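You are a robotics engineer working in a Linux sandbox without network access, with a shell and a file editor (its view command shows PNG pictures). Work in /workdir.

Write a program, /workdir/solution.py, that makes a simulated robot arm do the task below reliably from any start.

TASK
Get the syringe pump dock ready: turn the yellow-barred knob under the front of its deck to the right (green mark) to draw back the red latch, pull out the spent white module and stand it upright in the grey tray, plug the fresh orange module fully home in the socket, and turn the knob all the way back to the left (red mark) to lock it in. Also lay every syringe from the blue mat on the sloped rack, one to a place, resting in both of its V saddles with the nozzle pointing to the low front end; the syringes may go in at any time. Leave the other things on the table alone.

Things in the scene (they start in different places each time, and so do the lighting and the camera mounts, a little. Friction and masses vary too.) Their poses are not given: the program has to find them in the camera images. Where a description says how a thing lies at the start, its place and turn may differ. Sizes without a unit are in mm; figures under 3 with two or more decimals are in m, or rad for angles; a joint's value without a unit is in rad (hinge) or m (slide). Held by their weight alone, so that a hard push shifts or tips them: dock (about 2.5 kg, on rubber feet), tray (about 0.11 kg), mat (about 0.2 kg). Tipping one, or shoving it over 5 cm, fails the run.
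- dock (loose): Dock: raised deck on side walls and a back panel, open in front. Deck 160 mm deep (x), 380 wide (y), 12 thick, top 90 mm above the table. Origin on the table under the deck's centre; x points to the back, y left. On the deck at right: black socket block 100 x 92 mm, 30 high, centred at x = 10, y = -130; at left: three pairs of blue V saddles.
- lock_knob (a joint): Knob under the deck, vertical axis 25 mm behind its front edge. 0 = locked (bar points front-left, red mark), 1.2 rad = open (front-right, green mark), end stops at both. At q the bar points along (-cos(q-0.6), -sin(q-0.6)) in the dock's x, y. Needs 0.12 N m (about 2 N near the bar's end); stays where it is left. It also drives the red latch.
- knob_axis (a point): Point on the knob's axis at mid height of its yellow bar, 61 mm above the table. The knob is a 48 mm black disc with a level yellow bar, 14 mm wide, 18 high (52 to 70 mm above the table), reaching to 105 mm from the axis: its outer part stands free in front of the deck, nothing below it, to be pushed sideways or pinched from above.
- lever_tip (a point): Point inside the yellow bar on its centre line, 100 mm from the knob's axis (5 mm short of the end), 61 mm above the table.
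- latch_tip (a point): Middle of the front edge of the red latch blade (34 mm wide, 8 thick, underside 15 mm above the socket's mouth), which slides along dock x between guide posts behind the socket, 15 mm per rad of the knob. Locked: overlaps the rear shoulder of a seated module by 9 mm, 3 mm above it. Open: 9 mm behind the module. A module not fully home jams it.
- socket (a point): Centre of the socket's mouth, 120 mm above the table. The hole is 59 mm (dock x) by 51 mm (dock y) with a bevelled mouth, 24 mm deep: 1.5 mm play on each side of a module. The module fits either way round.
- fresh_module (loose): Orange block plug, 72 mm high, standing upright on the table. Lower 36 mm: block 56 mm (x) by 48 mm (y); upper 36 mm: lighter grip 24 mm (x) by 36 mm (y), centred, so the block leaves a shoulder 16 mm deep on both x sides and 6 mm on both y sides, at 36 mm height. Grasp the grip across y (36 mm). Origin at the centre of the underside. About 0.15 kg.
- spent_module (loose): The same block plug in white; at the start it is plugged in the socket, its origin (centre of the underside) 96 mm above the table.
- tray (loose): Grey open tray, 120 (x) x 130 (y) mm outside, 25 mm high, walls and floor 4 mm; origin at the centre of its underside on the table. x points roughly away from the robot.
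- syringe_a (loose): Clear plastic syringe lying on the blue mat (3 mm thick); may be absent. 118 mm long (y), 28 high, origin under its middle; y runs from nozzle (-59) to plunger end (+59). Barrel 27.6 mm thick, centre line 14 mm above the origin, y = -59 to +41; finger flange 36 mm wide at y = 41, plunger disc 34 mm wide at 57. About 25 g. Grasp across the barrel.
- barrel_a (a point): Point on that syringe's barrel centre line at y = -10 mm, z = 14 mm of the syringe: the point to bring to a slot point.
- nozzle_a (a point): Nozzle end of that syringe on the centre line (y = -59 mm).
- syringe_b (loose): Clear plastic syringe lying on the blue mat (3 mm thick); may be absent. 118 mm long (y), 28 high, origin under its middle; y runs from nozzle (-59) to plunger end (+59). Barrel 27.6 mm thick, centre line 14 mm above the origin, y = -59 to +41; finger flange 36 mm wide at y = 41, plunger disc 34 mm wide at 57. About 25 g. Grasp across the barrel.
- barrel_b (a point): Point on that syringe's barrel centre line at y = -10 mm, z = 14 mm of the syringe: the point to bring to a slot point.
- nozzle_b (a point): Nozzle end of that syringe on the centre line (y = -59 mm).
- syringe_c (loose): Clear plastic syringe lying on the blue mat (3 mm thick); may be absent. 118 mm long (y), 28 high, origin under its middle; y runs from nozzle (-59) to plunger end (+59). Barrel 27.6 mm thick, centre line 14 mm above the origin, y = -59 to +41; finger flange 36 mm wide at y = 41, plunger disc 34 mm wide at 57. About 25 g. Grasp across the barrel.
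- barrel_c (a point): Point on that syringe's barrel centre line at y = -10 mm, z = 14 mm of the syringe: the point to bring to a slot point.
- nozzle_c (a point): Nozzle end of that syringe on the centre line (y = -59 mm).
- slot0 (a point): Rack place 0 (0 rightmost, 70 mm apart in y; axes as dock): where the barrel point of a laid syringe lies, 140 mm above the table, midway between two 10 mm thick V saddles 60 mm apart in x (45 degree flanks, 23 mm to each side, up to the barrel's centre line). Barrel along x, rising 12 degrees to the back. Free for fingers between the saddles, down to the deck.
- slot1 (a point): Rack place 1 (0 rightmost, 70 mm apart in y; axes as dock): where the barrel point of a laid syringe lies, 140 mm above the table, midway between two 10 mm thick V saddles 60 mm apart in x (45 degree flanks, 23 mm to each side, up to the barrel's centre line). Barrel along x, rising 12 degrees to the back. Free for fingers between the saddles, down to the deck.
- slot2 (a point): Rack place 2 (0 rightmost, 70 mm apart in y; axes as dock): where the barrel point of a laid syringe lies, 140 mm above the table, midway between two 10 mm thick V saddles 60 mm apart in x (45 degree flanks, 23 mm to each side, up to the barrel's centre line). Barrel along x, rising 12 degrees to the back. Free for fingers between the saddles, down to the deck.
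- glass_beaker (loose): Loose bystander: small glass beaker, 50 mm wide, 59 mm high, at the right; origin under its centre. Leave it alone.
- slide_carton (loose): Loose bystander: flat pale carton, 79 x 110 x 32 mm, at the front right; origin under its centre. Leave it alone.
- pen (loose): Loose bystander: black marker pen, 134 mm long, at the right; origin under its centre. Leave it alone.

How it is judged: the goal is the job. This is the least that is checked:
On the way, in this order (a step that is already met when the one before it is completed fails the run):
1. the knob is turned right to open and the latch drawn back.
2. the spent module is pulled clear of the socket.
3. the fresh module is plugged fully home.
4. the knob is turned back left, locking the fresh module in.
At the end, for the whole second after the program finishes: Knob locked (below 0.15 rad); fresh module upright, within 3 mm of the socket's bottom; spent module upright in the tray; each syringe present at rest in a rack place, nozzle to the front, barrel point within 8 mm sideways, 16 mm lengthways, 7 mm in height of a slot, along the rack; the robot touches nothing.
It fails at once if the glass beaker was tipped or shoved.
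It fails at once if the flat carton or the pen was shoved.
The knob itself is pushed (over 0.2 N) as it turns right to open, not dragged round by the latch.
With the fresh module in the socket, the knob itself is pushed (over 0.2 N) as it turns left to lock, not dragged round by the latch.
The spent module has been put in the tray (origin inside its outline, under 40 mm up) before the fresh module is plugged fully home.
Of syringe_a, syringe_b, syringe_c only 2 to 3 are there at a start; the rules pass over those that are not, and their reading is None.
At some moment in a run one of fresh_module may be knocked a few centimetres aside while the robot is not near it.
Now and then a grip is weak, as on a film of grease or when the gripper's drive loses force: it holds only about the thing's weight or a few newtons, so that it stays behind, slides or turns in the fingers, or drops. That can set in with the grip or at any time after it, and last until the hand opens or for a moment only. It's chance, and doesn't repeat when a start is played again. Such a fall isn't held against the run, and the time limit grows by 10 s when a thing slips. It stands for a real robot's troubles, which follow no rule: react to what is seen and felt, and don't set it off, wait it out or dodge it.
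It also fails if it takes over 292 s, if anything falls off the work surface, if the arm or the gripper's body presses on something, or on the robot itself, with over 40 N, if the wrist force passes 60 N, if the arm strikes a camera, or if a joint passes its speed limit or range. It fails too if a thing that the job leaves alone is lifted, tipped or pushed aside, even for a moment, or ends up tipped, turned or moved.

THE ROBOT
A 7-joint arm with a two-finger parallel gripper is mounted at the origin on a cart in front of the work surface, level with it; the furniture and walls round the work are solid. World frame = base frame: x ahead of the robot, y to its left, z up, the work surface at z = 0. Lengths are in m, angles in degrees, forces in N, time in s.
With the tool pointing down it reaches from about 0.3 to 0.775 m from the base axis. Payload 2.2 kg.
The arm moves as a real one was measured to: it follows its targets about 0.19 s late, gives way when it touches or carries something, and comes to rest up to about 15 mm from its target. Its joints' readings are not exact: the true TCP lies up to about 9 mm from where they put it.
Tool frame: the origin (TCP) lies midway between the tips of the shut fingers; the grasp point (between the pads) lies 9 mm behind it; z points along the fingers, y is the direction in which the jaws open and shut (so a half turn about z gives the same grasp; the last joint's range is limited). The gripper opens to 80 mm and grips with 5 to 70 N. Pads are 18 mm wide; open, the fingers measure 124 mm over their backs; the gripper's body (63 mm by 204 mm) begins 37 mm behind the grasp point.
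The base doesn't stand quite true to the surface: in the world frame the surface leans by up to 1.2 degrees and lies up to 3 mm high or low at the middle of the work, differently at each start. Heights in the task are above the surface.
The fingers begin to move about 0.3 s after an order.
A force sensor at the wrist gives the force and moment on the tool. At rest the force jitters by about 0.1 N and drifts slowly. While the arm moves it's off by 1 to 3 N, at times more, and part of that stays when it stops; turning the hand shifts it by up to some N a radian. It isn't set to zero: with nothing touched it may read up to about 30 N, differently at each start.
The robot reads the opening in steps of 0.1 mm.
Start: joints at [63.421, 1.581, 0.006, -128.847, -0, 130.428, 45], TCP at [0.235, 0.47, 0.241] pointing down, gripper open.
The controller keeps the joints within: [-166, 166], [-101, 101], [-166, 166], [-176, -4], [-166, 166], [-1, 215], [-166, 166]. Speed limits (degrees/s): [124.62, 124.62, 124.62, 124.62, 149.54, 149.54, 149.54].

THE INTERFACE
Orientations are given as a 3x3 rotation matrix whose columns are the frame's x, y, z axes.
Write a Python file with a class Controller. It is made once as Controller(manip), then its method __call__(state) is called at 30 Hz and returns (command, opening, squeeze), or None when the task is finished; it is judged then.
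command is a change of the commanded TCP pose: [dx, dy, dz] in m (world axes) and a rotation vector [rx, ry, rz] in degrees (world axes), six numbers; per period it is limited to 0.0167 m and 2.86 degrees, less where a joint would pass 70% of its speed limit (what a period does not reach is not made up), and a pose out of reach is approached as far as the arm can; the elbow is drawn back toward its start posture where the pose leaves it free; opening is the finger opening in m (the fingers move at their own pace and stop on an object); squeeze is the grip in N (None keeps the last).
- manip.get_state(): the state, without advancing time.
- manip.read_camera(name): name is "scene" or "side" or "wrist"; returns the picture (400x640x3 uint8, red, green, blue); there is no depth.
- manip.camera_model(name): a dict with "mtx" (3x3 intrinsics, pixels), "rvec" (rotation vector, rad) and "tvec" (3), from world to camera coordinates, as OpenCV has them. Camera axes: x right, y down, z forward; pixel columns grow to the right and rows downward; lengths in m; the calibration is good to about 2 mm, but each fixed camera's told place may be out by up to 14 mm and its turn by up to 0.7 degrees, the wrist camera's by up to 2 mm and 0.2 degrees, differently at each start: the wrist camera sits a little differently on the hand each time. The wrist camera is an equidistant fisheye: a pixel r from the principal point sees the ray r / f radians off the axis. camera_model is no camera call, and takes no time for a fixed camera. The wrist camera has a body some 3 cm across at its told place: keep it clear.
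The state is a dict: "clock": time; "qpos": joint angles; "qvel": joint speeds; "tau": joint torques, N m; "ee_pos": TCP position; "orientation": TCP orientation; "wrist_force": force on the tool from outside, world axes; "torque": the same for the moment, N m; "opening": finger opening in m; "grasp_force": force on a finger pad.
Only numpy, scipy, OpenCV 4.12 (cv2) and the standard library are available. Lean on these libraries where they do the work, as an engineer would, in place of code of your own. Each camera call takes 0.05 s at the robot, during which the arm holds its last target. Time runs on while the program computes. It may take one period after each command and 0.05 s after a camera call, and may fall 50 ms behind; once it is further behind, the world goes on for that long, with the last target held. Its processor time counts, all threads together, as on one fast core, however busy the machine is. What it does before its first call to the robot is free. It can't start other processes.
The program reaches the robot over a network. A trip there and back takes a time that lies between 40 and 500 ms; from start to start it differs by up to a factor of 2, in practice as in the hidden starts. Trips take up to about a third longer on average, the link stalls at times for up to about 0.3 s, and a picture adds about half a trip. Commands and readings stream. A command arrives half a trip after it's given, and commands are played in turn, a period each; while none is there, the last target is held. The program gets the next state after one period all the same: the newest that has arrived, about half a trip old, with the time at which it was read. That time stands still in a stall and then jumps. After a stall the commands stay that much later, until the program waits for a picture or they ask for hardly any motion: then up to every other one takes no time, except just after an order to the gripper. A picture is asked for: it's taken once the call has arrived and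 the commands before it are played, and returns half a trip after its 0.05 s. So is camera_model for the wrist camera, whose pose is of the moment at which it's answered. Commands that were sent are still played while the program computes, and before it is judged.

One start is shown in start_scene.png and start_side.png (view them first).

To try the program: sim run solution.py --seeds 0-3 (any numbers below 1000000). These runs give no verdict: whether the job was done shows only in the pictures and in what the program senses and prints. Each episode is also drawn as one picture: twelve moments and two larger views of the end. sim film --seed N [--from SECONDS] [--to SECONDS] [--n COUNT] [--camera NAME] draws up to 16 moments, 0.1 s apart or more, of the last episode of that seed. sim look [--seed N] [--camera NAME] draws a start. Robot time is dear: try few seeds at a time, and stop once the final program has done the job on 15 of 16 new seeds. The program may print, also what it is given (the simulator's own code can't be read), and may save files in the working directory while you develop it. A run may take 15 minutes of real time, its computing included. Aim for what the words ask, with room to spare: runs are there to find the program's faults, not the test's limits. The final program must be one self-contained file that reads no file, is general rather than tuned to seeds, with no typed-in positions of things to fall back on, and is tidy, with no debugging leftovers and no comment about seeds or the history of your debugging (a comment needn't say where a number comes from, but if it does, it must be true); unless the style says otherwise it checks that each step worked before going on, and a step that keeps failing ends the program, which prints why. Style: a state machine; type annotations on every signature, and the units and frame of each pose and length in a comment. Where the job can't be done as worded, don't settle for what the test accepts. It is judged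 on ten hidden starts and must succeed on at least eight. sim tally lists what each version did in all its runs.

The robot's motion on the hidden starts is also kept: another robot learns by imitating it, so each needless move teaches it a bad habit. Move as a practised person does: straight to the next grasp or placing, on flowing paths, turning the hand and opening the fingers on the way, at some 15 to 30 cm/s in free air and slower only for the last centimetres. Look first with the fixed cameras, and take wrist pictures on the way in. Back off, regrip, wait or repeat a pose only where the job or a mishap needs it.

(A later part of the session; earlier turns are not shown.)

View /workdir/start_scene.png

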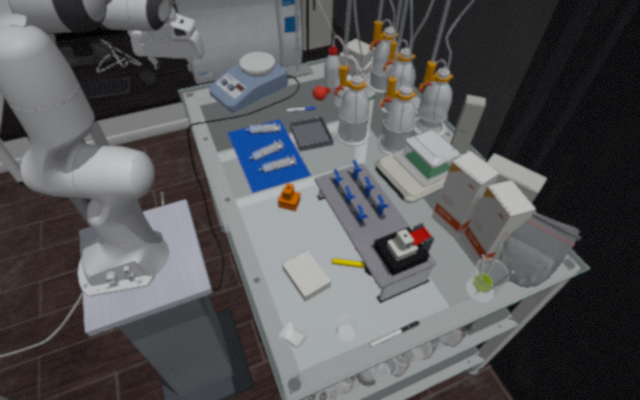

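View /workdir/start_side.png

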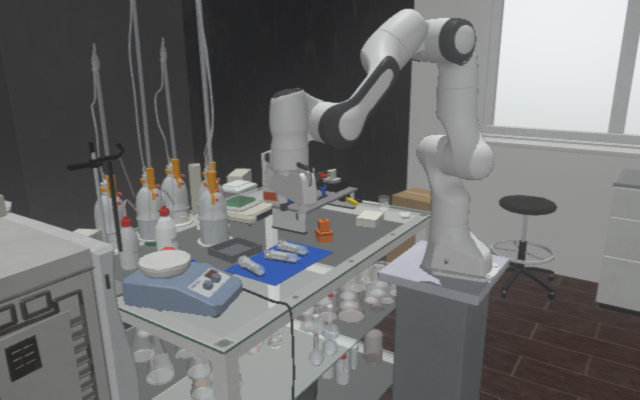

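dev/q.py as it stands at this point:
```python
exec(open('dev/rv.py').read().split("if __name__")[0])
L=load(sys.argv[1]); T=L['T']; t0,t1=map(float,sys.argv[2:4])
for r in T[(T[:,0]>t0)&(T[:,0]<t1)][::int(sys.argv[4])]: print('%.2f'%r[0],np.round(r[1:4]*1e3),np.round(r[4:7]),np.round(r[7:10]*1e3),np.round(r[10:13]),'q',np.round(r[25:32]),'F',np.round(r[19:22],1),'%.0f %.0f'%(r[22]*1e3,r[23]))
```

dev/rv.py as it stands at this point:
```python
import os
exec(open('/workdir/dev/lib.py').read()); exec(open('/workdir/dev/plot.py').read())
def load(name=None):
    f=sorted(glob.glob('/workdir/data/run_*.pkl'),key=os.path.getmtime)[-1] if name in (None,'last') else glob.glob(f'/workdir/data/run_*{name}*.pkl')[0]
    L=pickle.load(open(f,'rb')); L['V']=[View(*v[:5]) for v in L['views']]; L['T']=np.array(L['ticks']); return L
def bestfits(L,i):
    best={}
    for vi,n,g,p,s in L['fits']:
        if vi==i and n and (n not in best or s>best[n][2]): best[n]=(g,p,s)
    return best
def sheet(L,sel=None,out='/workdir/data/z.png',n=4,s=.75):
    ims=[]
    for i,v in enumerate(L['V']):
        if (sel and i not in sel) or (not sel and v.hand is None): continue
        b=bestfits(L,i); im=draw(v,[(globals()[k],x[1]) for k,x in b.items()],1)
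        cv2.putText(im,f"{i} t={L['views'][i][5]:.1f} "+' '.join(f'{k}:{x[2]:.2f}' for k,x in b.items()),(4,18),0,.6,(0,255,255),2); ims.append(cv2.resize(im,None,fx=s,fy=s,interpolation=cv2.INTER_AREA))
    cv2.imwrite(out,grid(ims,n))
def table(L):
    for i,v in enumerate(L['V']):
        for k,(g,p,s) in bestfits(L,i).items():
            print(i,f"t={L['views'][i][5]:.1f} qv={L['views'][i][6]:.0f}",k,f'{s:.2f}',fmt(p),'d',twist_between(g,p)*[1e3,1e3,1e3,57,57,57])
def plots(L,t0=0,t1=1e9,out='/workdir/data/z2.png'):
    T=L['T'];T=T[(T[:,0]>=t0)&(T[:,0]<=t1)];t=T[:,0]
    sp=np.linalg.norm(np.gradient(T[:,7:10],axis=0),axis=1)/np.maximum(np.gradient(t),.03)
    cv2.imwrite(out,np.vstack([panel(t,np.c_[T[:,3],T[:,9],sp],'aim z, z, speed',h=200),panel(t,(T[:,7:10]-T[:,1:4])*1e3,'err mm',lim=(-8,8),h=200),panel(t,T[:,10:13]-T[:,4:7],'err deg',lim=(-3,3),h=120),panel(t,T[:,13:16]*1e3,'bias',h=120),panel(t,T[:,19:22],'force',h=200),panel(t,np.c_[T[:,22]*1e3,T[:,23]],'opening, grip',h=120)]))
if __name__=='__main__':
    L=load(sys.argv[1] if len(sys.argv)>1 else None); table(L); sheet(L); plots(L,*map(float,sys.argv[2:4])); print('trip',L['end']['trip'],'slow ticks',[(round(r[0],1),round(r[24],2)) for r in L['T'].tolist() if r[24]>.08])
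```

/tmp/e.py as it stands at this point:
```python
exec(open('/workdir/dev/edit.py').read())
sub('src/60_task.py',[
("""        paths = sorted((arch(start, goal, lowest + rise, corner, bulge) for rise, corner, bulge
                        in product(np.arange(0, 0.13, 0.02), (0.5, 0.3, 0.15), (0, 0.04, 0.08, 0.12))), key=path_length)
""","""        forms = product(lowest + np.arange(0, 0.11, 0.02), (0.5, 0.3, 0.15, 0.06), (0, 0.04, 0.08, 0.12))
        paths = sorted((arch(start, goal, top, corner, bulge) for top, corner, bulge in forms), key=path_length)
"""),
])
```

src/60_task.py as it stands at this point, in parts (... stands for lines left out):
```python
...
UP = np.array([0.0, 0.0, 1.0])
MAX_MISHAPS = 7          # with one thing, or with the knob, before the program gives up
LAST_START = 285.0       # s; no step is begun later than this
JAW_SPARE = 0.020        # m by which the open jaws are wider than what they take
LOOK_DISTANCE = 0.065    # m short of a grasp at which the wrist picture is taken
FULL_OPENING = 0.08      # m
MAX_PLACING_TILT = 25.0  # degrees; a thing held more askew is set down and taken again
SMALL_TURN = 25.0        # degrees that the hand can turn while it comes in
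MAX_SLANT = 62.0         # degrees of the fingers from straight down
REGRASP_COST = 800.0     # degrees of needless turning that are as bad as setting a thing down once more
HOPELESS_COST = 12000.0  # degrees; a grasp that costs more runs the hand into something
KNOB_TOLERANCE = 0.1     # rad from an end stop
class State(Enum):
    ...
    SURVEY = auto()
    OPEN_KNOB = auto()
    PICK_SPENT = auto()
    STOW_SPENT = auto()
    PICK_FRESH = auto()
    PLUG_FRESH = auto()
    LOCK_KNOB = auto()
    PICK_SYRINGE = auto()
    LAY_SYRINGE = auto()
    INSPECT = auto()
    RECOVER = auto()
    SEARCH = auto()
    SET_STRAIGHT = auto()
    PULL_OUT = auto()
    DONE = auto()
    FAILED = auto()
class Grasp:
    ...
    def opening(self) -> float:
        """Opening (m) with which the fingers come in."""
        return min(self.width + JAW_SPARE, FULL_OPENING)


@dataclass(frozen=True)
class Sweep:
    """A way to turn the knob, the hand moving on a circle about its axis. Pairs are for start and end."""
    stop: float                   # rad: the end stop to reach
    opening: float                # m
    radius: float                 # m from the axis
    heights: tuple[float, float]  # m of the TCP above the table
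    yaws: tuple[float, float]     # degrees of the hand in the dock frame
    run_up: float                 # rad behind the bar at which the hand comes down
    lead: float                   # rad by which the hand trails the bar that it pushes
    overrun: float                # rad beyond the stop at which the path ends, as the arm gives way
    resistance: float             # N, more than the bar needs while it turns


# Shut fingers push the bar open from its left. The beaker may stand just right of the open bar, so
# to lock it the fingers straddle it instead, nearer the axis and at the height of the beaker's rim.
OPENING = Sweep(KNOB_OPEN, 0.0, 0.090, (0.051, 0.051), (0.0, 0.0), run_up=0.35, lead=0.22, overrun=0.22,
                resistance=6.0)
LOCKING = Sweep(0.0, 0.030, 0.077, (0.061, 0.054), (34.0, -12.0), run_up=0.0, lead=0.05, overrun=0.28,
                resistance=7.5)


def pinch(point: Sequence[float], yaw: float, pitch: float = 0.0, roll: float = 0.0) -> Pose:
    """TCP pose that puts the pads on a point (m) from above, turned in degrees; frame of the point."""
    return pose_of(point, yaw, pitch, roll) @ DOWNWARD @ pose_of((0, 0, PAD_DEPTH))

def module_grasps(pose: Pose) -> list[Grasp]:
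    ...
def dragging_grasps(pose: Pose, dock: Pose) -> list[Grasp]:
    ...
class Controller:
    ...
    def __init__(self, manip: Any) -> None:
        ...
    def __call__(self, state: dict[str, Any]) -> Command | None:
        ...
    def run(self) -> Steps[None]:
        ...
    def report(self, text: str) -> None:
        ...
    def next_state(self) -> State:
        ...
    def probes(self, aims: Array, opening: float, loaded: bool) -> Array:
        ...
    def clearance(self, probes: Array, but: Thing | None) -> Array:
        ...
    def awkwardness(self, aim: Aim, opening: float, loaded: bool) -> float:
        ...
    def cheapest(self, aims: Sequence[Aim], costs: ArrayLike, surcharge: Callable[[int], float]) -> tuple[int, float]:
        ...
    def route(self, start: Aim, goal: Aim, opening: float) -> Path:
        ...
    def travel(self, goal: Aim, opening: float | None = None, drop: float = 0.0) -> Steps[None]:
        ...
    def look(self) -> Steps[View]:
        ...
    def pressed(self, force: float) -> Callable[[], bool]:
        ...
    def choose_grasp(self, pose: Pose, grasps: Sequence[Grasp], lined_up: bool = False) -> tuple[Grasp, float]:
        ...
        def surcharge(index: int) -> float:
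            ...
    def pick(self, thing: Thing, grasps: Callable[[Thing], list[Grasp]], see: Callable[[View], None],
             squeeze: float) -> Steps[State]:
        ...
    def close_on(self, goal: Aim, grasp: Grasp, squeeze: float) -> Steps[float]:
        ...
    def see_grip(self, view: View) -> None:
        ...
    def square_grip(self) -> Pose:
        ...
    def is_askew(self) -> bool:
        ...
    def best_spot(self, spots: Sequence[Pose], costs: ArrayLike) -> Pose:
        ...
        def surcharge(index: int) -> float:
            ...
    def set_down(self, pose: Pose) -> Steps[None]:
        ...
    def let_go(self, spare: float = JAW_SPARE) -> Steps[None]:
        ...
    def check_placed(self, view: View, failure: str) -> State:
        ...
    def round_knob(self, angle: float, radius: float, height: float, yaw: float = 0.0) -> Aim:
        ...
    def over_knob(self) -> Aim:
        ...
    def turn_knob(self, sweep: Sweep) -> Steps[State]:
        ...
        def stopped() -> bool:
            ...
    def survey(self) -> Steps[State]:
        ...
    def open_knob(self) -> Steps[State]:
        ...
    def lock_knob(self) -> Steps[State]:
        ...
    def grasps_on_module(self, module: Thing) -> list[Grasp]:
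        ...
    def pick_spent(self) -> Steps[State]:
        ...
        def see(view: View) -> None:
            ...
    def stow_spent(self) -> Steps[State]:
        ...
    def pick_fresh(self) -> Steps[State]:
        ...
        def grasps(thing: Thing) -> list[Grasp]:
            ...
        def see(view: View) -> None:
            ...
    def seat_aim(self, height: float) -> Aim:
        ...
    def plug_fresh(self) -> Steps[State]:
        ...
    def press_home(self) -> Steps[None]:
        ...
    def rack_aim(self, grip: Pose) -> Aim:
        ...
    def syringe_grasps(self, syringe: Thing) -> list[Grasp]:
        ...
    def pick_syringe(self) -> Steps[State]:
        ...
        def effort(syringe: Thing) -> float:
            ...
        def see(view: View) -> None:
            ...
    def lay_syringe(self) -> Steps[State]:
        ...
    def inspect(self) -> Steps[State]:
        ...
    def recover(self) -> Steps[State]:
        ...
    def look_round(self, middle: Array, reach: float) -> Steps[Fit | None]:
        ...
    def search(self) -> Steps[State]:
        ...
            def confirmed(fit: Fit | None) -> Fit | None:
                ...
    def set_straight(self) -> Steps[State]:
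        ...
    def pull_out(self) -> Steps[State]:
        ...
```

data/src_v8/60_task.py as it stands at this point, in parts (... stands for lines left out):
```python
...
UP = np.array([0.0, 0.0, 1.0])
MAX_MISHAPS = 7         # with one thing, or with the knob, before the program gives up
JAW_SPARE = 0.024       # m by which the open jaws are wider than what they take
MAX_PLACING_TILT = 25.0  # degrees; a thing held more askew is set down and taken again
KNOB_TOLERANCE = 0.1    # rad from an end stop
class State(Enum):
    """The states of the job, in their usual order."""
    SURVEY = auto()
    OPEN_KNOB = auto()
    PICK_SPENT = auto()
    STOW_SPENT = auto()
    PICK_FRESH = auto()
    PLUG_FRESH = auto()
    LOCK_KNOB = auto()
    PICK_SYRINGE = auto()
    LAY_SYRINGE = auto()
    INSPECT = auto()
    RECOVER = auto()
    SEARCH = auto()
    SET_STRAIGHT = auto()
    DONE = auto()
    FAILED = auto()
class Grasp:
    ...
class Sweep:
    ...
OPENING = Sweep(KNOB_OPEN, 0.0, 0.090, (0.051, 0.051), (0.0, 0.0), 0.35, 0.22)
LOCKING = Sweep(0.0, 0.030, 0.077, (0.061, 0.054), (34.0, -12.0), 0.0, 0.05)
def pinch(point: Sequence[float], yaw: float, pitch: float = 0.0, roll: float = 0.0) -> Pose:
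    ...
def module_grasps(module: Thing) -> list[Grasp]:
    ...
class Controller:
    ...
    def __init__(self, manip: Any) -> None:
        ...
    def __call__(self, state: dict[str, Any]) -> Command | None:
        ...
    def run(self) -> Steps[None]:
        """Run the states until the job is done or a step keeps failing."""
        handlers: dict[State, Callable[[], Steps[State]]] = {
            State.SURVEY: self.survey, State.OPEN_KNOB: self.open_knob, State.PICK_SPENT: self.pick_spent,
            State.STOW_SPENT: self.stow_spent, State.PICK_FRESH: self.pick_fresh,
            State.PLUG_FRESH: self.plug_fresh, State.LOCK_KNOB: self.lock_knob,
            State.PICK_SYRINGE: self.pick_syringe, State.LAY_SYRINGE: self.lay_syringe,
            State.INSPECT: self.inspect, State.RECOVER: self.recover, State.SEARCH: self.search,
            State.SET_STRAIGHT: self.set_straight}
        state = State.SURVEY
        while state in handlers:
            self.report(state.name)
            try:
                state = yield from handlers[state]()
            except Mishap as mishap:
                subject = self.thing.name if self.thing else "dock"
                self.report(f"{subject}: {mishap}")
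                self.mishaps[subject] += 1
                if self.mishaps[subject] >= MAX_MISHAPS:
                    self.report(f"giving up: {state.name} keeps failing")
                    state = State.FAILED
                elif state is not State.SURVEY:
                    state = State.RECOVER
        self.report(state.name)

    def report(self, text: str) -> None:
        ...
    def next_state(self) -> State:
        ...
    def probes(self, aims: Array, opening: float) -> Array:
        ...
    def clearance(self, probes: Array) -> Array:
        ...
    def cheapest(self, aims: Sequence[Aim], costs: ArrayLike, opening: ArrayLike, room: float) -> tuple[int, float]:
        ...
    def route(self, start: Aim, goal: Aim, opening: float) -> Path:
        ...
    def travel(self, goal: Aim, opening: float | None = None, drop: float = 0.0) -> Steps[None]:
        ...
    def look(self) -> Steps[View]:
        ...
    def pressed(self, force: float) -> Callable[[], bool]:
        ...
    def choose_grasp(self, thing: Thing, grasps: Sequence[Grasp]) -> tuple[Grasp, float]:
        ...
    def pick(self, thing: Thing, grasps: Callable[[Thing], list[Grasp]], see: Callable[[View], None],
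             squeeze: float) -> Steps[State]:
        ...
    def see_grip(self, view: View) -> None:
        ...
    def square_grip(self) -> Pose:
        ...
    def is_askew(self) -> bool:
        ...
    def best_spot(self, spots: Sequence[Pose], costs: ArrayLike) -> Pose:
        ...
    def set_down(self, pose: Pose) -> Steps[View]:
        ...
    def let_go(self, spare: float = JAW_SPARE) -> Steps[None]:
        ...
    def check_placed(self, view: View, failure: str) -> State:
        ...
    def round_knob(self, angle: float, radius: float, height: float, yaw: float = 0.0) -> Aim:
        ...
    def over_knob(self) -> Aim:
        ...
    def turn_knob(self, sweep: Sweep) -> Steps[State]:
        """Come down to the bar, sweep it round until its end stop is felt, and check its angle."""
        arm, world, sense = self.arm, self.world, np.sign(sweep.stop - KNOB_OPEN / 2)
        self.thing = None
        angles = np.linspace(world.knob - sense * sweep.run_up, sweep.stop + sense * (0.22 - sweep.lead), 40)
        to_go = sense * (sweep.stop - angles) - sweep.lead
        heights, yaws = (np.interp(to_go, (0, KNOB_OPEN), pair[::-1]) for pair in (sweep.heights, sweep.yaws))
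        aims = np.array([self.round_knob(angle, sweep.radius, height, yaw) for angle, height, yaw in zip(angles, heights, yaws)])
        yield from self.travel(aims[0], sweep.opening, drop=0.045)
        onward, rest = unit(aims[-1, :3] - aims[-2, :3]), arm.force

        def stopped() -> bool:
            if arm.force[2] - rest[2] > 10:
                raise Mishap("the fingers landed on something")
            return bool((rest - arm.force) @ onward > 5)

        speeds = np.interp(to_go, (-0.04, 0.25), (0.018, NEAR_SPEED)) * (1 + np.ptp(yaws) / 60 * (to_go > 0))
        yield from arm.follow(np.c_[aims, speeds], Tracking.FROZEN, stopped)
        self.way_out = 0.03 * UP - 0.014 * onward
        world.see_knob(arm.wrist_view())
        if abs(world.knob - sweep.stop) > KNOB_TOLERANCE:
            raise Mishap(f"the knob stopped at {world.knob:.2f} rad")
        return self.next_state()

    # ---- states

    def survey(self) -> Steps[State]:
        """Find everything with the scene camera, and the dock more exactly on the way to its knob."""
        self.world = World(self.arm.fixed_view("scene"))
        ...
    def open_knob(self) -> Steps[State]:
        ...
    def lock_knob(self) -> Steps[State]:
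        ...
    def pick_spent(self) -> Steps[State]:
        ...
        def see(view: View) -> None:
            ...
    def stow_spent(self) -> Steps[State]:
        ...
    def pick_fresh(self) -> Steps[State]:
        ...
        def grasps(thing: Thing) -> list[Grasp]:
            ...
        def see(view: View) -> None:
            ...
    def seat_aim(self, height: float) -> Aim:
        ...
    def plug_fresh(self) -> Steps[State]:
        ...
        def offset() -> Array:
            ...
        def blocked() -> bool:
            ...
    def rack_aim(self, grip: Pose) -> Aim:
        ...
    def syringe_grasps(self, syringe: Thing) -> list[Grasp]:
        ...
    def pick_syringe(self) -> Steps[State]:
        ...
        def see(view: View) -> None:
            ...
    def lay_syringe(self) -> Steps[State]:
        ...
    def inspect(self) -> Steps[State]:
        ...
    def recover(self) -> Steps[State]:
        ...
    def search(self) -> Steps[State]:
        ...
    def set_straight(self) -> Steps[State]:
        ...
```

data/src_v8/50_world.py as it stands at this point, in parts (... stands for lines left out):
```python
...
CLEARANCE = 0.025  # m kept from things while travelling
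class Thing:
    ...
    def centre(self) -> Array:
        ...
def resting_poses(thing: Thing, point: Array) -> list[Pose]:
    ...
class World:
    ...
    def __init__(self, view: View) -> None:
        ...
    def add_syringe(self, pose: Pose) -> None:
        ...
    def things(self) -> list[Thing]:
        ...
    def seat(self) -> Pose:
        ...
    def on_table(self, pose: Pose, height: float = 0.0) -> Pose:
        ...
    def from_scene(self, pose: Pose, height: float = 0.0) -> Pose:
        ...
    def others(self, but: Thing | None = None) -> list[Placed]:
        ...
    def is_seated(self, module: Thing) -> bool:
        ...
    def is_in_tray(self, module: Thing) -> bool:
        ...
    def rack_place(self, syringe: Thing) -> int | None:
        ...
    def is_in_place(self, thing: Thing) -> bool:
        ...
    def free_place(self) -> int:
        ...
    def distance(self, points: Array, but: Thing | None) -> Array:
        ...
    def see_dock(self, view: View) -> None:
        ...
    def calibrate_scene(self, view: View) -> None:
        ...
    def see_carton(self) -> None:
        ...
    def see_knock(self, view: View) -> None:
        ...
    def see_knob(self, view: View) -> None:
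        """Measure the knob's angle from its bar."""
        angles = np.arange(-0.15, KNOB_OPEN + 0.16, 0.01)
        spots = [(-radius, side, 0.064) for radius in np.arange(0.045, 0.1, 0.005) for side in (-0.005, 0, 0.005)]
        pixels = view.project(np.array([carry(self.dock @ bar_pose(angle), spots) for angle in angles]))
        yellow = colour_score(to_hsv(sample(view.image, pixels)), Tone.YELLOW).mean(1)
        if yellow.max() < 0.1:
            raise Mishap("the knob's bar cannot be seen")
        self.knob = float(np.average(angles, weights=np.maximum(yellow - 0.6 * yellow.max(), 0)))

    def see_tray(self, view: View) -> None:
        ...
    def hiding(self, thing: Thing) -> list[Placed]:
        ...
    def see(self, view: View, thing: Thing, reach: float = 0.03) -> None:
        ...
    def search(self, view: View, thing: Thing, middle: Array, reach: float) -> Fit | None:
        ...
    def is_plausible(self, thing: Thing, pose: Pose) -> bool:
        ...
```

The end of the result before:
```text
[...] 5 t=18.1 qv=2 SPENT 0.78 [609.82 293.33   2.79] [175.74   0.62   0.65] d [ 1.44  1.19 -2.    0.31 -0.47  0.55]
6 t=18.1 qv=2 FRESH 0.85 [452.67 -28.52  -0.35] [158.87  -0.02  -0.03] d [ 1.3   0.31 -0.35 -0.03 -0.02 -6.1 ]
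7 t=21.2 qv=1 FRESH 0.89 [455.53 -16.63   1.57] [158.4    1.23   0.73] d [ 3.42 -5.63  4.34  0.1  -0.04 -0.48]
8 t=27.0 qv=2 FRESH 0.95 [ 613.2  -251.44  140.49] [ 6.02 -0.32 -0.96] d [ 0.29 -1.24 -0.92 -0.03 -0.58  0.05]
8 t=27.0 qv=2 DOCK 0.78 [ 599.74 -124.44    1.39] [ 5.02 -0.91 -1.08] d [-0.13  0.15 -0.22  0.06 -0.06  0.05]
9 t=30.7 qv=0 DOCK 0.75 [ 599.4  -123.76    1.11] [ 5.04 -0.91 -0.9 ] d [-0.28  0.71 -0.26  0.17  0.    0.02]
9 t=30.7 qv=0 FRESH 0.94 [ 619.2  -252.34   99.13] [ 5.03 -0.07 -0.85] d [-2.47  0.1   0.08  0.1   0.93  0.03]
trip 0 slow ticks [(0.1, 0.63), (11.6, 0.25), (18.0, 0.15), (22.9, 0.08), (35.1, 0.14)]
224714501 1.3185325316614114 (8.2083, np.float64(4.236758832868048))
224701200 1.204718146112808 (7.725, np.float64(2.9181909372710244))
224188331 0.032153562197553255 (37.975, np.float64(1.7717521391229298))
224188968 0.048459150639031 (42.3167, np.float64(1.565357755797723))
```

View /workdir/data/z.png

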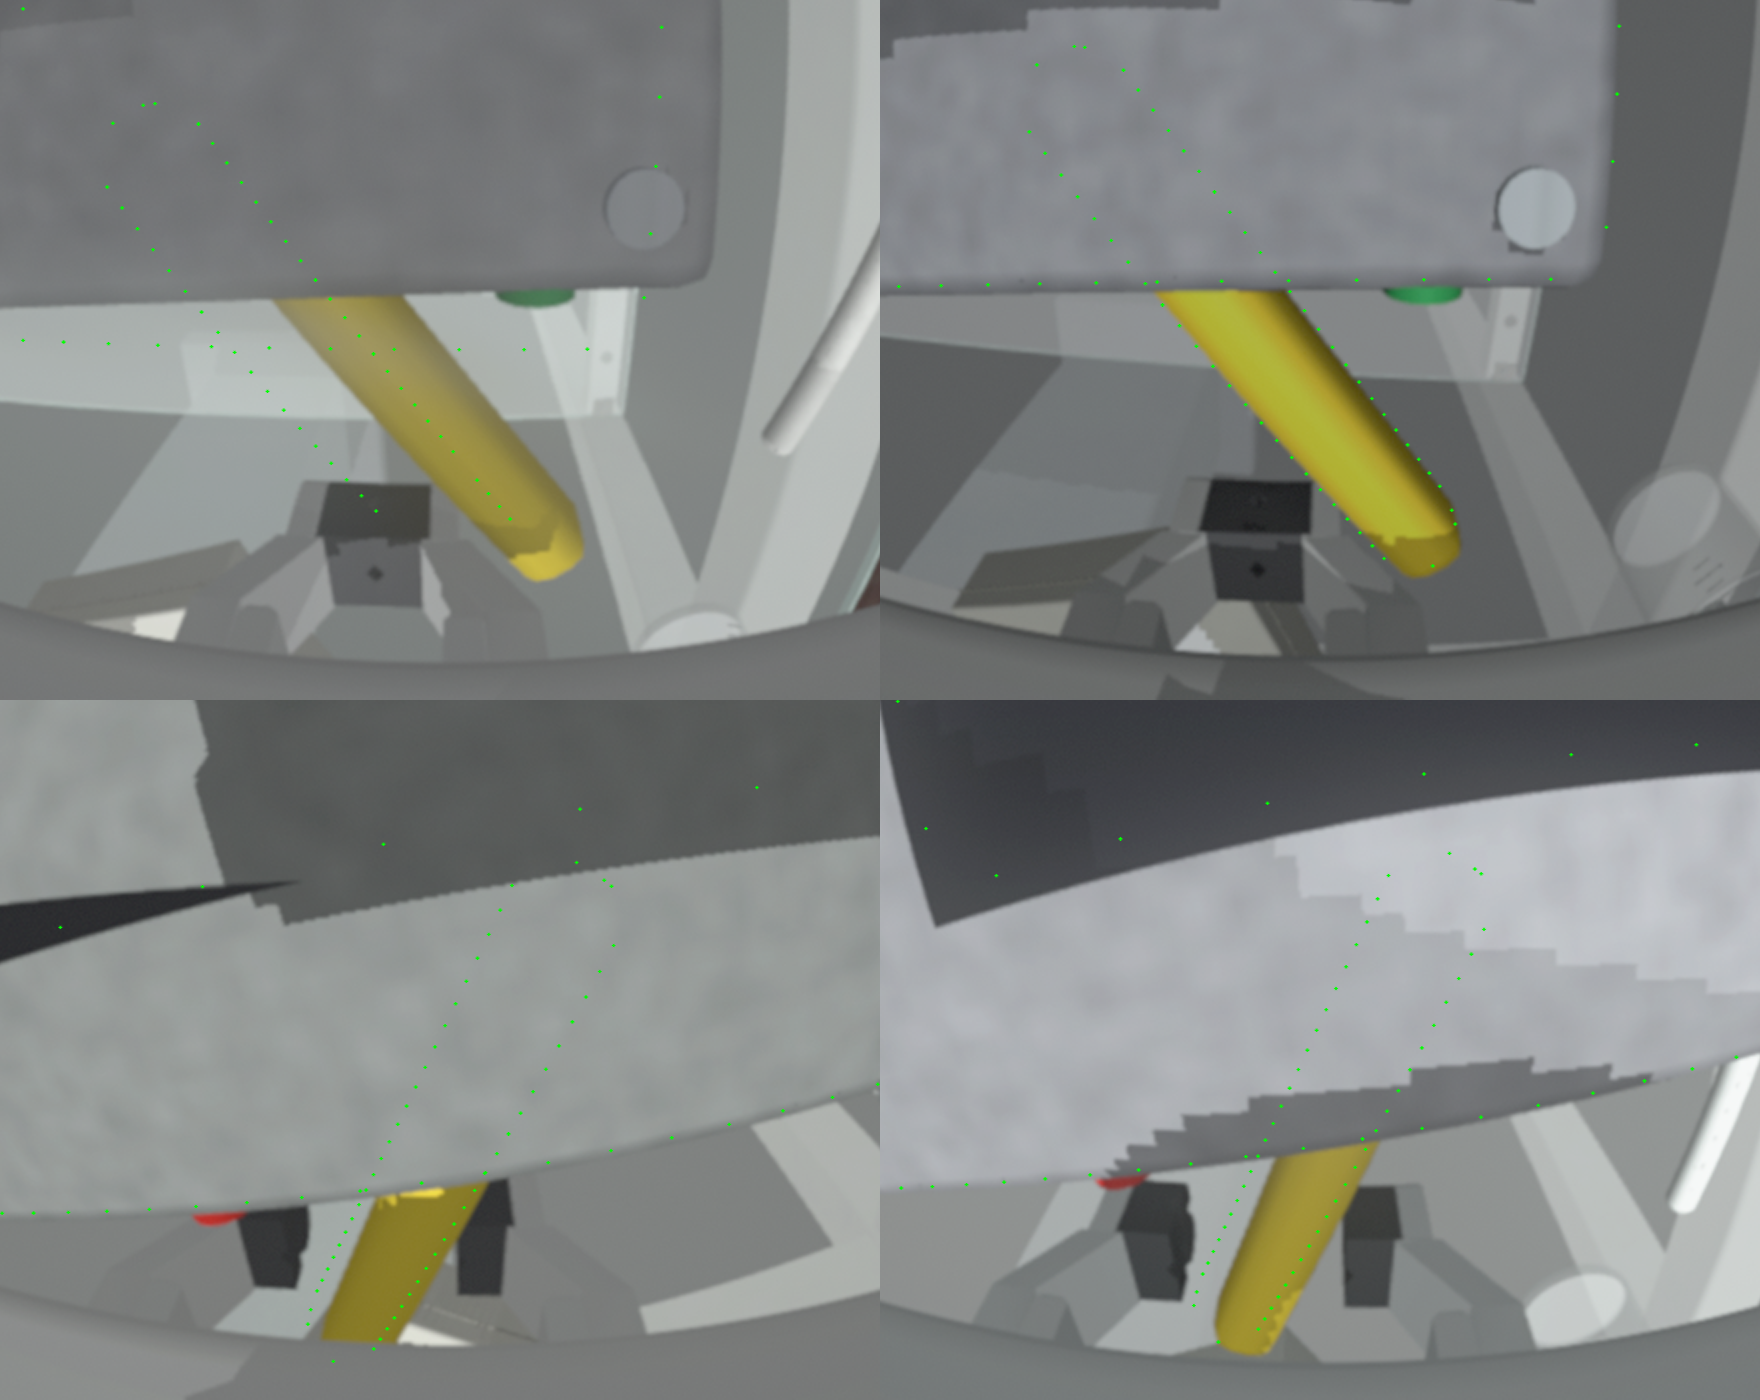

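```bash
cd /workdir && export OMP_NUM_THREADS=1; python3 dev/q.py 224701200 32.3 36.2 3| cut -c1-70,110-; cat > dev/k2.py <<'E'
exec(open('dev/rv.py').read().split("if __name__")[0])
import os
for f in sorted(glob.glob('data/run_*.pkl'),key=os.path.getmtime):
    lid=f.split('_')[1]; L=load(lid); T=L['T']; M=[(float(m.split()[0]),m.split()[2]) for m in L['msgs'] if ' s  ' in m]
    docks=[(L['views'][x[0]][5],x[3]) for x in L['fits'] if x[1]=='DOCK' and x[0] and x[4]>.6]
    for i,(t,n) in enumerate(M[:-1]):
        if n in('OPEN_KNOB','LOCK_KNOB'):
            t1=M[i+1][0]; b=[d for tt,d in docks if tt<=t+.1]; a=[d for tt,d in docks if tt>t1]
            if not b: continue
            R=T[(T[:,0]>t)&(T[:,0]<t1+.3)]; D=inv(b[-1]); 
            def ang(p): q=carry(D,p)[:,:2]-KNOB_AXIS[:2]; return np.arctan2(-q[:,1],-q[:,0])+.6
            am,aa=ang(R[:,7:10]),ang(R[:,1:4]); low=np.flatnonzero(carry(D,R[:,1:4])[:,2]<.0625)
            if not len(low): continue
            k=low[0]; s=1 if n[0]=='O' else -1; th=heading(b[-1])*np.pi/180+(.6 if s>0 else -.6); on=s*np.array([np.sin(th),-np.cos(th)])
            F=(R[k,19:21]-R[:,19:21])@on
            marks=np.arange(.6,1.11,.05) if s>0 else np.arange(.45,-.06,-.05)
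            row=[F[k:][np.argmax(s*am[k:]>=s*m)] if (s*am[k:]>=s*m).any() else np.nan for m in marks]
            print(lid,n[0],np.round(row,1),'max %.1f end %.2f aim %.2f'%(F[k:].max(),(s*am[k:]).max()*s,(s*aa[k:]).max()*s), twist_between(b[-1],a[0])[[0,1,5]]*[1e3,1e3,57] if a else '')
E
python3 dev/k2.py | sort -k2,2 -s
```

```text
32.31 [ 495. -296.  120.] [37. -0. -1.] [ 521. -296.  181.] [31. -0. -35.  -15.] F [ 1.4 -0.   2.9] 30 0
32.42 [ 495. -296.  107.] [37. -0. -1.] [ 509. -297.  161.] [33. -0. -39.  -19.] F [0.6 0.9 2.4] 30 0
32.51 [ 495. -296.   96.] [37. -0. -1.] [ 501. -297.  144.] [35. -0. -42.  -20.] F [ 0.1 -0.4  2.3] 30 0
32.61 [ 495. -296.   85.] [37. -0. -1.] [ 496. -296.  125.] [36. -0. -44.  -21.] F [-0.3 -0.1  2.6] 30 0
32.71 [ 495. -296.   74.] [37. -0. -1.] [ 495. -295.  110.] [36. -0. -46.  -22.] F [0.2 0.5 1.6] 30 0
32.82 [ 495. -296.   65.] [37. -0. -1.] [ 495. -294.   98.] [36. -0. -47.  -22.] F [0.5 0.5 2. ] 30 0
32.91 [ 495. -296.   63.] [37. -0. -1.] [ 495. -294.   88.] [36. -0. -48.  -22.] F [0.7 0.  1.8] 30 0
33.01 [ 494. -295.   62.] [37. -0. -1.] [ 495. -294.   79.] [37. -0. -50.  -22.] F [1.  0.2 1.8] 30 0
33.11 [ 491. -292.   62.] [35. -0. -1.] [ 494. -294.   70.] [37. -0. -51.  -22.] F [1.3 0.2 1.9] 30 0
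33.21 [ 488. -286.   61.] [31. -0. -1.] [ 493. -293.   65.] [37. -0. -51.  -23.] F [0.9 0.4 1.8] 30 0
33.31 [ 484. -278.   60.] [27. -1. -1.] [ 493. -293.   64.] [37. -0. -51.  -22.] F [0.8 0.1 2.1] 30 0
33.38 [ 481. -270.   60.] [22. -1. -1.] [ 493. -293.   64.] [36. -0. -51.  -21.] F [0.7 0.2 2.5] 30 0
33.38 [ 478. -261.   59.] [18. -1. -1.] [ 493. -293.   64.] [36. -0. -51.  -21.] F [0.7 0.2 2.5] 30 0
33.52 [ 477. -253.   58.] [13. -1. -1.] [ 491. -290.   61.] [32. -0. -52.  -17.] F [0.5 0.1 2.6] 30 0
33.71 [ 477. -244.   57.] [ 9. -1. -1.] [ 489. -283.   57.] [27. -0. -53.  -12.] F [ 1.  -1.3  2.8] 30 1
33.81 [ 478. -235.   56.] [ 5. -1. -1.] [ 487. -279.   57.] [24. -0. -54.   -9.] F [ 0.8 -3.   3. ] 30 1
33.90 [ 480. -227.   56.] [ 0. -1. -1.] [ 485. -273.   56.] [20. -0. -54.   -5.] F [-0.1 -4.   3. ] 30 1
34.02 [ 482. -221.   55.] [-3. -1. -1.] [ 483. -263.   55.] [15. -0. -55.    1.] F [-0.2 -3.4  2.9] 30 1
34.11 [ 484. -216.   55.] [-5. -1. -1.] [ 483. -254.   54.] [11. -0. -55.    5.] F [-0.7 -2.7  3. ] 30 1
34.21 [ 486. -212.   54.] [-7. -1. -1.] [ 483. -245.   53.] [ 7. -0. -55.   10.] F [-1.  -2.   3.5] 30 1
34.30 [ 487. -210.   54.] [-7. -1. -1.] [ 483. -237.   53.] [ 3. -0. -56.   14.] F [-1.8 -1.4  3.7] 30 1
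34.41 [ 488. -208.   54.] [-7. -1. -1.] [ 484. -230.   53.] [-0. -0. -56.   18.] F [-2.3 -1.6  3.8] 30 1
34.52 [ 489. -206.   54.] [-7. -1. -1.] [ 485. -224.   53.] [-3. -0. -56.   21.] F [-2.4 -1.5  3.4] 30 1
34.61 [ 491. -204.   54.] [-7. -1. -1.] [ 487. -221.   52.] [-4. -0. -56.   23.] F [-3.2 -1.6  3. ] 30 1
34.72 [ 492. -202.   54.] [-7. -1. -1.] [ 487. -218.   52.] [-5. -0. -56.   24.] F [-3.2 -1.5  3.3] 30 1
34.81 [ 494. -200.   54.] [-7. -1. -1.] [ 488. -217.   52.] [-5. -0. -56.   24.] F [-3.1 -1.3  3.5] 30 1
34.91 [ 495. -198.   54.] [-7. -1. -1.] [ 489. -215.   52.] [-5. -0. -56.   25.] F [-3.4 -1.4  3.1] 30 1
35.01 [ 497. -196.   54.] [-7. -1. -1.] [ 489. -214.   52.] [-6. -0. -56.   25.] F [-3.4 -1.2  3.2] 30 1
35.11 [ 497. -195.   54.] [-7. -1. -1.] [ 490. -212.   52.] [-6. -0. -56.   25.] F [-3.3 -1.3  3. ] 30 1
35.54 [ 497. -196.   57.] [-7. -1. -1.] [ 492. -206.   52.] [-6. -0. -56.   26.] F [-4.4 -2.7  3.6] 30 3
35.64 [ 494. -199.   65.] [-7. -1. -1.] [ 492. -206.   52.] [-6. -0. -56.   26.] F [-4.6 -3.3  3.7] 30 3
35.74 [ 491. -203.   75.] [-7. -1. -1.] [ 493. -206.   52.] [-6. -0. -56.   26.] F [-4.6 -3.2  3. ] 30 3
35.83 [ 488. -204.   84.] [-7. -1. -1.] [ 493. -206.   52.] [-6. -0. -56.   26.] F [-4.2 -2.4  0.3] 30 2
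35.93 [ 487. -201.   88.] [-7. -1. -1.] [ 494. -207.   55.] [-6. -1. -56.   26.] F [-2.7 -1.3 -1.3] 30 1
36.03 [ 483. -189.   92.] [-6. -1. -1.] [ 496. -208.   63.] [-6. -1. -55.   26.] F [-1.5 -0.4  0.8] 30 0
36.13 [ 477. -172.   95.] [-6. -1. -1.] [ 497. -209.   73.] [-6. -2. -55.   26.] F [-0.2 -0.5  1.6] 30 1
217590320 L [1.7 1.5 1.5 nan nan nan nan nan nan nan nan] max 7.1 end 0.30 aim 0.10 [ 2.49  1.08 -0.21]
218177284 L [0.8 0.9 1.1 nan nan nan nan nan nan nan nan] max 7.5 end 0.31 aim 0.12 [ 3.78  2.42 -0.25]
218188208 L [1.9 1.7 1.3 5.4 nan nan nan nan nan nan nan] max 5.5 end 0.28 aim 0.09 [ 4.33  3.39 -0.41]
218232731 L [0.7 1.  1.  1.4 nan nan nan nan nan nan nan] max 7.6 end 0.28 aim 0.06 [ 2.11  0.79 -0.08]
218587732 L [2.2 2.5 3.1 3.1 2.5 2.1 2.1 2.  2.2 2.2 2.3] max 3.9 end -0.08 aim -0.17 [ 3.51  2.18 -0.26]
218608273 L [3.8 3.7 3.1 2.7 2.4 2.5 2.1 2.4 2.7 2.5 2.5] max 3.8 end -0.07 aim -0.17 [2.81 1.93 0.06]
218619766 L [3.1 3.3 3.9 4.1 4.1 3.7 2.6 2.5 2.5 2.4 2.5] max 4.3 end -0.07 aim -0.17 [ 3.42  1.04 -0.02]
221086592 L [4.2 4.2 4.1 4.2 4.  4.5 4.1 3.5 4.3 4.7 4.5] max 5.1 end -0.07 aim -0.17 [1.55 3.97 0.12]
221607664 L [2.2 2.8 3.3 3.6 3.1 1.5 0.8 1.2 1.6 2.1 1.8] max 3.6 end -0.09 aim -0.17 [3.64 4.08 0.2 ]
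224188331 L [3.1 3.2 3.  2.9 2.5 2.4 2.1 1.9 2.5 2.2 1.9] max 3.2 end -0.07 aim -0.17 [2.42 0.61 0.02]
224188968 L [3.1 3.8 4.1 4.  3.3 3.7 4.1 nan nan nan nan] max 4.1 end 0.10 aim -0.02 [1.51 0.34 0.01]
224188968 L [ 0.   0.   0.   0.   0.  -0.5 -0.3  1.9  2.4  2.1  2.1] max 2.5 end -0.07 aim -0.17 [ 1.05  0.66 -0.04]
224701200 L [3.  2.7 3.1 3.1 3.2 3.1 3.5 3.4 3.4 3.9 3.9] max 5.9 end -0.08 aim -0.23 
217590320 O [1.3 1.5 1.5 1.8 1.9 1.8 2.6 nan nan nan nan] max 7.1 end 0.91 aim 1.04 [-0.95 -1.78 -0.02]
218177284 O [1.6 1.5 1.2 1.  0.9 1.2 nan nan nan nan nan] max 8.3 end 0.90 aim 1.04 [-1.24 -3.14 -0.01]
218188208 O [2.  2.1 2.  1.5 1.2 1.  4.3 nan nan nan nan] max 5.6 end 0.94 aim 1.03 [ 0.5  -5.2   0.59]
218232731 O [1.7 1.3 1.1 1.2 1.6 1.8 7.9 nan nan nan nan] max 7.9 end 0.91 aim 1.04 [-0.55 -2.52  0.09]
218587732 O [1.4 1.4 1.2 1.1 0.8 1.1 nan nan nan nan nan] max 8.4 end 0.90 aim 1.04 [-1.29 -3.   -0.  ]
218608273 O [0.9 1.3 1.2 0.9 0.8 0.9 1.9 4.7 nan nan nan] max 4.9 end 0.97 aim 1.08 [ 0.1  -6.05  0.76]
218619766 O [1.1 0.8 0.6 0.4 0.3 0.2 1.9 nan nan nan nan] max 6.6 end 0.90 aim 1.04 [ 1.16 -4.61 -0.1 ]
221085882 O [1.6 1.5 1.5 1.6 1.7 1.8 3.1 nan nan nan nan] max 5.7 end 0.92 aim 1.07 [ 1.05 -4.03  0.33]
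221086592 O [1.5 1.4 1.2 1.4 1.5 1.3 2.2 nan nan nan nan] max 8.0 end 0.90 aim 1.04 [-0.84 -3.67 -0.07]
221607664 O [1.5 1.6 1.9 2.2 1.9 1.6 3.2 nan nan nan nan] max 6.2 end 0.95 aim 1.09 [ 1.32 -5.19  0.59]
221756875 O [1.7 1.7 1.8 1.5 1.5 1.6 2.8 nan nan nan nan] max 7.4 end 0.91 aim 1.05 [-0.44 -2.07 -0.12]
222026063 O [2.2 2.4 2.7 2.3 1.7 1.7 nan nan nan nan nan] max 8.1 end 0.88 aim 1.02 [ 0.16 -2.01 -0.08]
222553737 O [1.4 1.4 1.4 1.1 0.9 1.3 1.8 7.6 nan nan nan] max 7.7 end 0.97 aim 1.08 [-0.31 -3.08  0.42]
222875884 O [1.9 1.9 1.7 1.8 1.3 1.1 2.7 nan nan nan nan] max 7.4 end 0.90 aim 1.03 [ 0.4  -2.83 -0.02]
224188331 O [0.5 1.5 2.1 1.9 1.4 1.2 5.7 5.8 nan nan nan] max 5.9 end 0.96 aim 1.08 [ 0.78 -6.27  0.87]
224188968 O [1.1 1.  1.2 1.1 1.6 1.5 7.8 nan nan nan nan] max 8.0 end 0.92 aim 1.08 [-0.1  -2.89  0.2 ]
224701200 O [2.9 2.7 2.7 2.6 2.3 2.1 5.3 nan nan nan nan] max 7.0 end 0.94 aim 1.06 [ 0.88 -4.33  0.58]
224714501 O [0.8 0.9 0.8 1.  1.1 1.2 3.8 5.  5.4 5.1 nan] max 5.4 end 1.09 aim 1.20 [ 3.99 -8.36  2.48]
```

```bash
cd /workdir && export OMP_NUM_THREADS=1; cat > /tmp/e.py <<'E'
exec(open('/workdir/dev/edit.py').read())
sub('src/60_task.py',[
("    resistance: float             # N, more than the bar needs while it turns\n","    resistance: float             # N that mean the stop: more than the bar needs, less than shifts the dock\n"),
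("run_up=0.35, lead=0.22, overrun=0.22,\n                resistance=6.0)","run_up=0.35, lead=0.31, overrun=0.18,\n                resistance=3.7)"),
("run_up=0.0, lead=0.05, overrun=0.28,\n                resistance=7.5)","run_up=0.0, lead=0.08, overrun=0.30,\n                resistance=6.0)"),
(('        def stopped() -> bool:\n            """Whether the bar','        world.see_knob(arm.wrist_view())\n        if abs'),'''        def stopped() -> bool:
            """Whether the bar pushes back as it does at its end stop or, before that, when it is jammed."""
            if arm.force[2] - rest[2] > 10:
                raise Mishap("the fingers landed on something")
            due = np.linalg.norm(arm.aim[:2] - aims[-1, :2]) < sweep.overrun * sweep.radius
            return bool((rest - arm.force) @ onward > (sweep.resistance if due else 7.5))

        speeds = np.interp(to_go, (-0.06, 0.25), (0.022, NEAR_SPEED)) * (1 + np.ptp(yaws) / 60 * (to_go > 0))
        if not (yield from arm.follow(np.c_[aims, speeds], Tracking.FROZEN, stopped)):
            yield from arm.hold(0.3, Tracking.FROZEN, stopped)
        yield from arm.tick(arm.aim - np.r_[0.011 * onward, 0, 0, 0], Tracking.FROZEN)  # stop pushing at once
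        self.way_out = 0.03 * UP - 0.005 * onward
'''),
])
sub('src/50_world.py',[
("        self.knob = float(np.average(angles, weights=np.maximum(yellow - 0.6 * yellow.max(), 0)))\n",
 "        angle = np.average(angles, weights=np.maximum(yellow - 0.6 * yellow.max(), 0))\n        self.knob = float(np.clip(angle, 0, KNOB_OPEN))\n")])
E
python3 /tmp/e.py; cat > dev/p.py <<'E'
exec(open('dev/rv.py').read().split("if __name__")[0])
import os
for f in sorted(glob.glob('data/run_*.pkl'),key=os.path.getmtime):
    lid=f.split('_')[1]; L=load(lid); T=L['T']; M=[(float(m.split()[0]),m.split()[2]) for m in L['msgs'] if ' s  ' in m]
    for i,(t,n) in enumerate(M[:-1]):
        if n=='PLUG_FRESH':
            t1=M[i+1][0]; vs=[j for j,v in enumerate(L['views']) if t+1<v[5]<t1-.5]
            if not vs: continue
            j=vs[0]; v=L['views'][j]; dock=[x for x in L['fits'] if x[0]==j and x[1]=='DOCK'][-1][3]; P=max([x for x in L['fits'] if x[0]==j and x[1]=='FRESH'],key=lambda x:x[4])[3]
            G=inv(v[3])@P; R=T[(T[:,0]>v[5])&(T[:,0]<t1)]; S=inv(dock@SEAT)
            Q=np.array([S@hand_at(r[7:13])@G for r in R]); p=Q[:,:3,3]*1e3; yaw=(np.degrees(np.arctan2(Q[:,1,0],Q[:,0,0]))+90)%180-90
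            out=''
            for h in (40,34,30,26,20,12): k=np.argmax(p[:,2]<h); out+=' h%d(%4.1f %4.1f)'%(h,*p[k,:2])
            k=np.argmax(p[:,2]<26); k2=np.argmax(p[:,2]<19); kb=p[:,2].argmin()
            print(lid,out,'yaw %.1f'%yaw[k],'rim %.1fs F %.1f'%(R[k2,0]-R[k,0],R[k:k2+1,21].max() if k2>k else -1),'bottom',np.round(p[kb],1),'Fxy',np.round(R[np.argmax(p[:,2]<6),19:21],1),'%.1fs'%(t1-v[5]))
E
python3 dev/p.py
```

```text
217590320  h40(-1.6  1.5) h34( 0.0  2.0) h30( 0.6  2.2) h26( 0.7  1.6) h20( 0.6  0.3) h12( 1.0 -0.4) yaw -0.2 rim 0.3s F 0.7 bottom [ 2.4 -1.2 -2.1] Fxy [ 0.  -0.3] 3.4s
218177284  h40(-0.2  0.9) h34( 1.0  0.5) h30( 2.6 -0.2) h26( 2.2  0.6) h20(-2.8  1.0) h12(-2.8  1.0) yaw -0.2 rim -1.3s F -1.0 bottom [ 4.2 -0.7 23.2] Fxy [ 0.1 -0. ] 1.9s
218177284  h40( 0.5 -0.5) h34( 0.2 -0.3) h30( 1.0 -0.8) h26( 0.8 -0.7) h20( 0.9 -0.7) h12( 0.7 -0.7) yaw -0.0 rim 0.3s F 0.3 bottom [ 1.3 -1.  -0. ] Fxy [-0.1 -0.5] 3.2s
218188208  h40( 1.9  1.1) h34( 2.5  1.3) h30( 2.4 -0.7) h26( 1.2  0.2) h20( 0.4 -0.0) h12(-0.1  0.1) yaw -0.0 rim 0.3s F 0.8 bottom [ 0.7 -0.   0.2] Fxy [-0.3  0.1] 3.4s
218232731  h40( 2.2  1.1) h34( 2.6 -0.1) h30( 1.5 -1.0) h26( 0.7 -0.0) h20(-0.3  0.3) h12(-0.7  0.3) yaw -0.0 rim 0.3s F 1.4 bottom [0.  0.1 0.2] Fxy [0.3 0. ] 3.7s
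218587732  h40( 0.3  1.1) h34( 1.7  0.4) h30( 2.6  0.5) h26( 0.3  0.2) h20(-0.8  0.5) h12(-0.9  0.4) yaw -0.1 rim 0.3s F 1.1 bottom [ 0.1 -0.2 -0.2] Fxy [-0.4 -0. ] 3.9s
218608273  h40( 0.5  2.1) h34( 1.3  2.1) h30( 1.6 -0.7) h26( 0.2 -0.1) h20(-0.4  0.1) h12(-0.5  0.1) yaw -0.0 rim 0.3s F 0.7 bottom [ 0.9 -0.3 -0.7] Fxy [-0.4 -0.5] 4.4s
218619766  h40( 1.8  2.2) h34( 0.9  2.1) h30( 0.9 -0.1) h26(-0.4  0.5) h20(-2.4  0.9) h12(-2.9  1.0) yaw -0.0 rim 0.3s F 0.7 bottom [-1.3  0.6 -2.4] Fxy [-0.3 -0.2] 3.5s
221086592  h40(-2.8  1.9) h34(-1.4  1.8) h30( 1.2  0.7) h26( 1.3 -0.5) h20(-3.1  0.3) h12(-3.1  0.3) yaw -0.0 rim -2.1s F -1.0 bottom [ 4.1 -1.5 22.9] Fxy [0.1 0.3] 2.8s
221607664  h40(-3.3  1.8) h34(-1.8  1.6) h30( 0.5  0.9) h26( 1.2 -0.4) h20( 1.4 -0.4) h12( 1.2 -0.6) yaw 0.0 rim 0.6s F 0.8 bottom [ 1.1 -0.4 -0.6] Fxy [-0.9  0.4] 3.9s
222026063  h40(-4.0  3.5) h34(-4.0  3.5) h30(-4.0  3.5) h26(-4.0  3.5) h20(-4.0  3.5) h12(-4.0  3.5) yaw -6.3 rim 0.0s F -1.0 bottom [-3.9  3.5 28.2] Fxy [ 0.1 -0.1] 0.7s
222026063  h40(-2.5  1.1) h34(-2.3  3.5) h30(-1.2  1.8) h26( 0.7 -0.2) h20( 1.0 -1.2) h12( 1.0 -1.2) yaw -0.0 rim 0.7s F 1.0 bottom [ 0.8 -1.  -0.6] Fxy [-1.1  0.5] 4.1s
222553737  h40(-1.9  2.0) h34( 0.1  0.5) h30( 1.9 -0.6) h26( 1.1 -0.9) h20(-0.0 -0.0) h12(-0.2 -0.0) yaw 0.1 rim 0.6s F 0.7 bottom [ 1.  -0.2 -1.6] Fxy [ 0.  -0.3] 3.7s
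224188331  h40(-1.9  2.9) h34(-0.0  2.2) h30( 1.0  0.9) h26( 1.7 -0.2) h20(-1.8  1.4) h12(-1.9  2.0) yaw -0.1 rim 2.8s F 6.2 bottom [-1.4  2.1  0.3] Fxy [ 2.6 -1.4] 5.9s
224188968  h40( 1.7  0.0) h34( 0.1  1.7) h30( 0.2  1.3) h26( 0.1  0.6) h20( 0.2 -0.0) h12( 0.0 -0.0) yaw -0.1 rim 0.6s F 0.9 bottom [ 0.5 -0.1 -0.3] Fxy [-0.3 -0.2] 3.9s
224701200  h40(-2.9  2.1) h34(-1.7  2.0) h30(-0.3  1.3) h26( 1.0  1.3) h20( 0.8 -0.2) h12( 0.8 -1.1) yaw -0.2 rim 0.6s F 1.0 bottom [ 0.6 -1.  -1. ] Fxy [-1.   0.2] 3.7s
```

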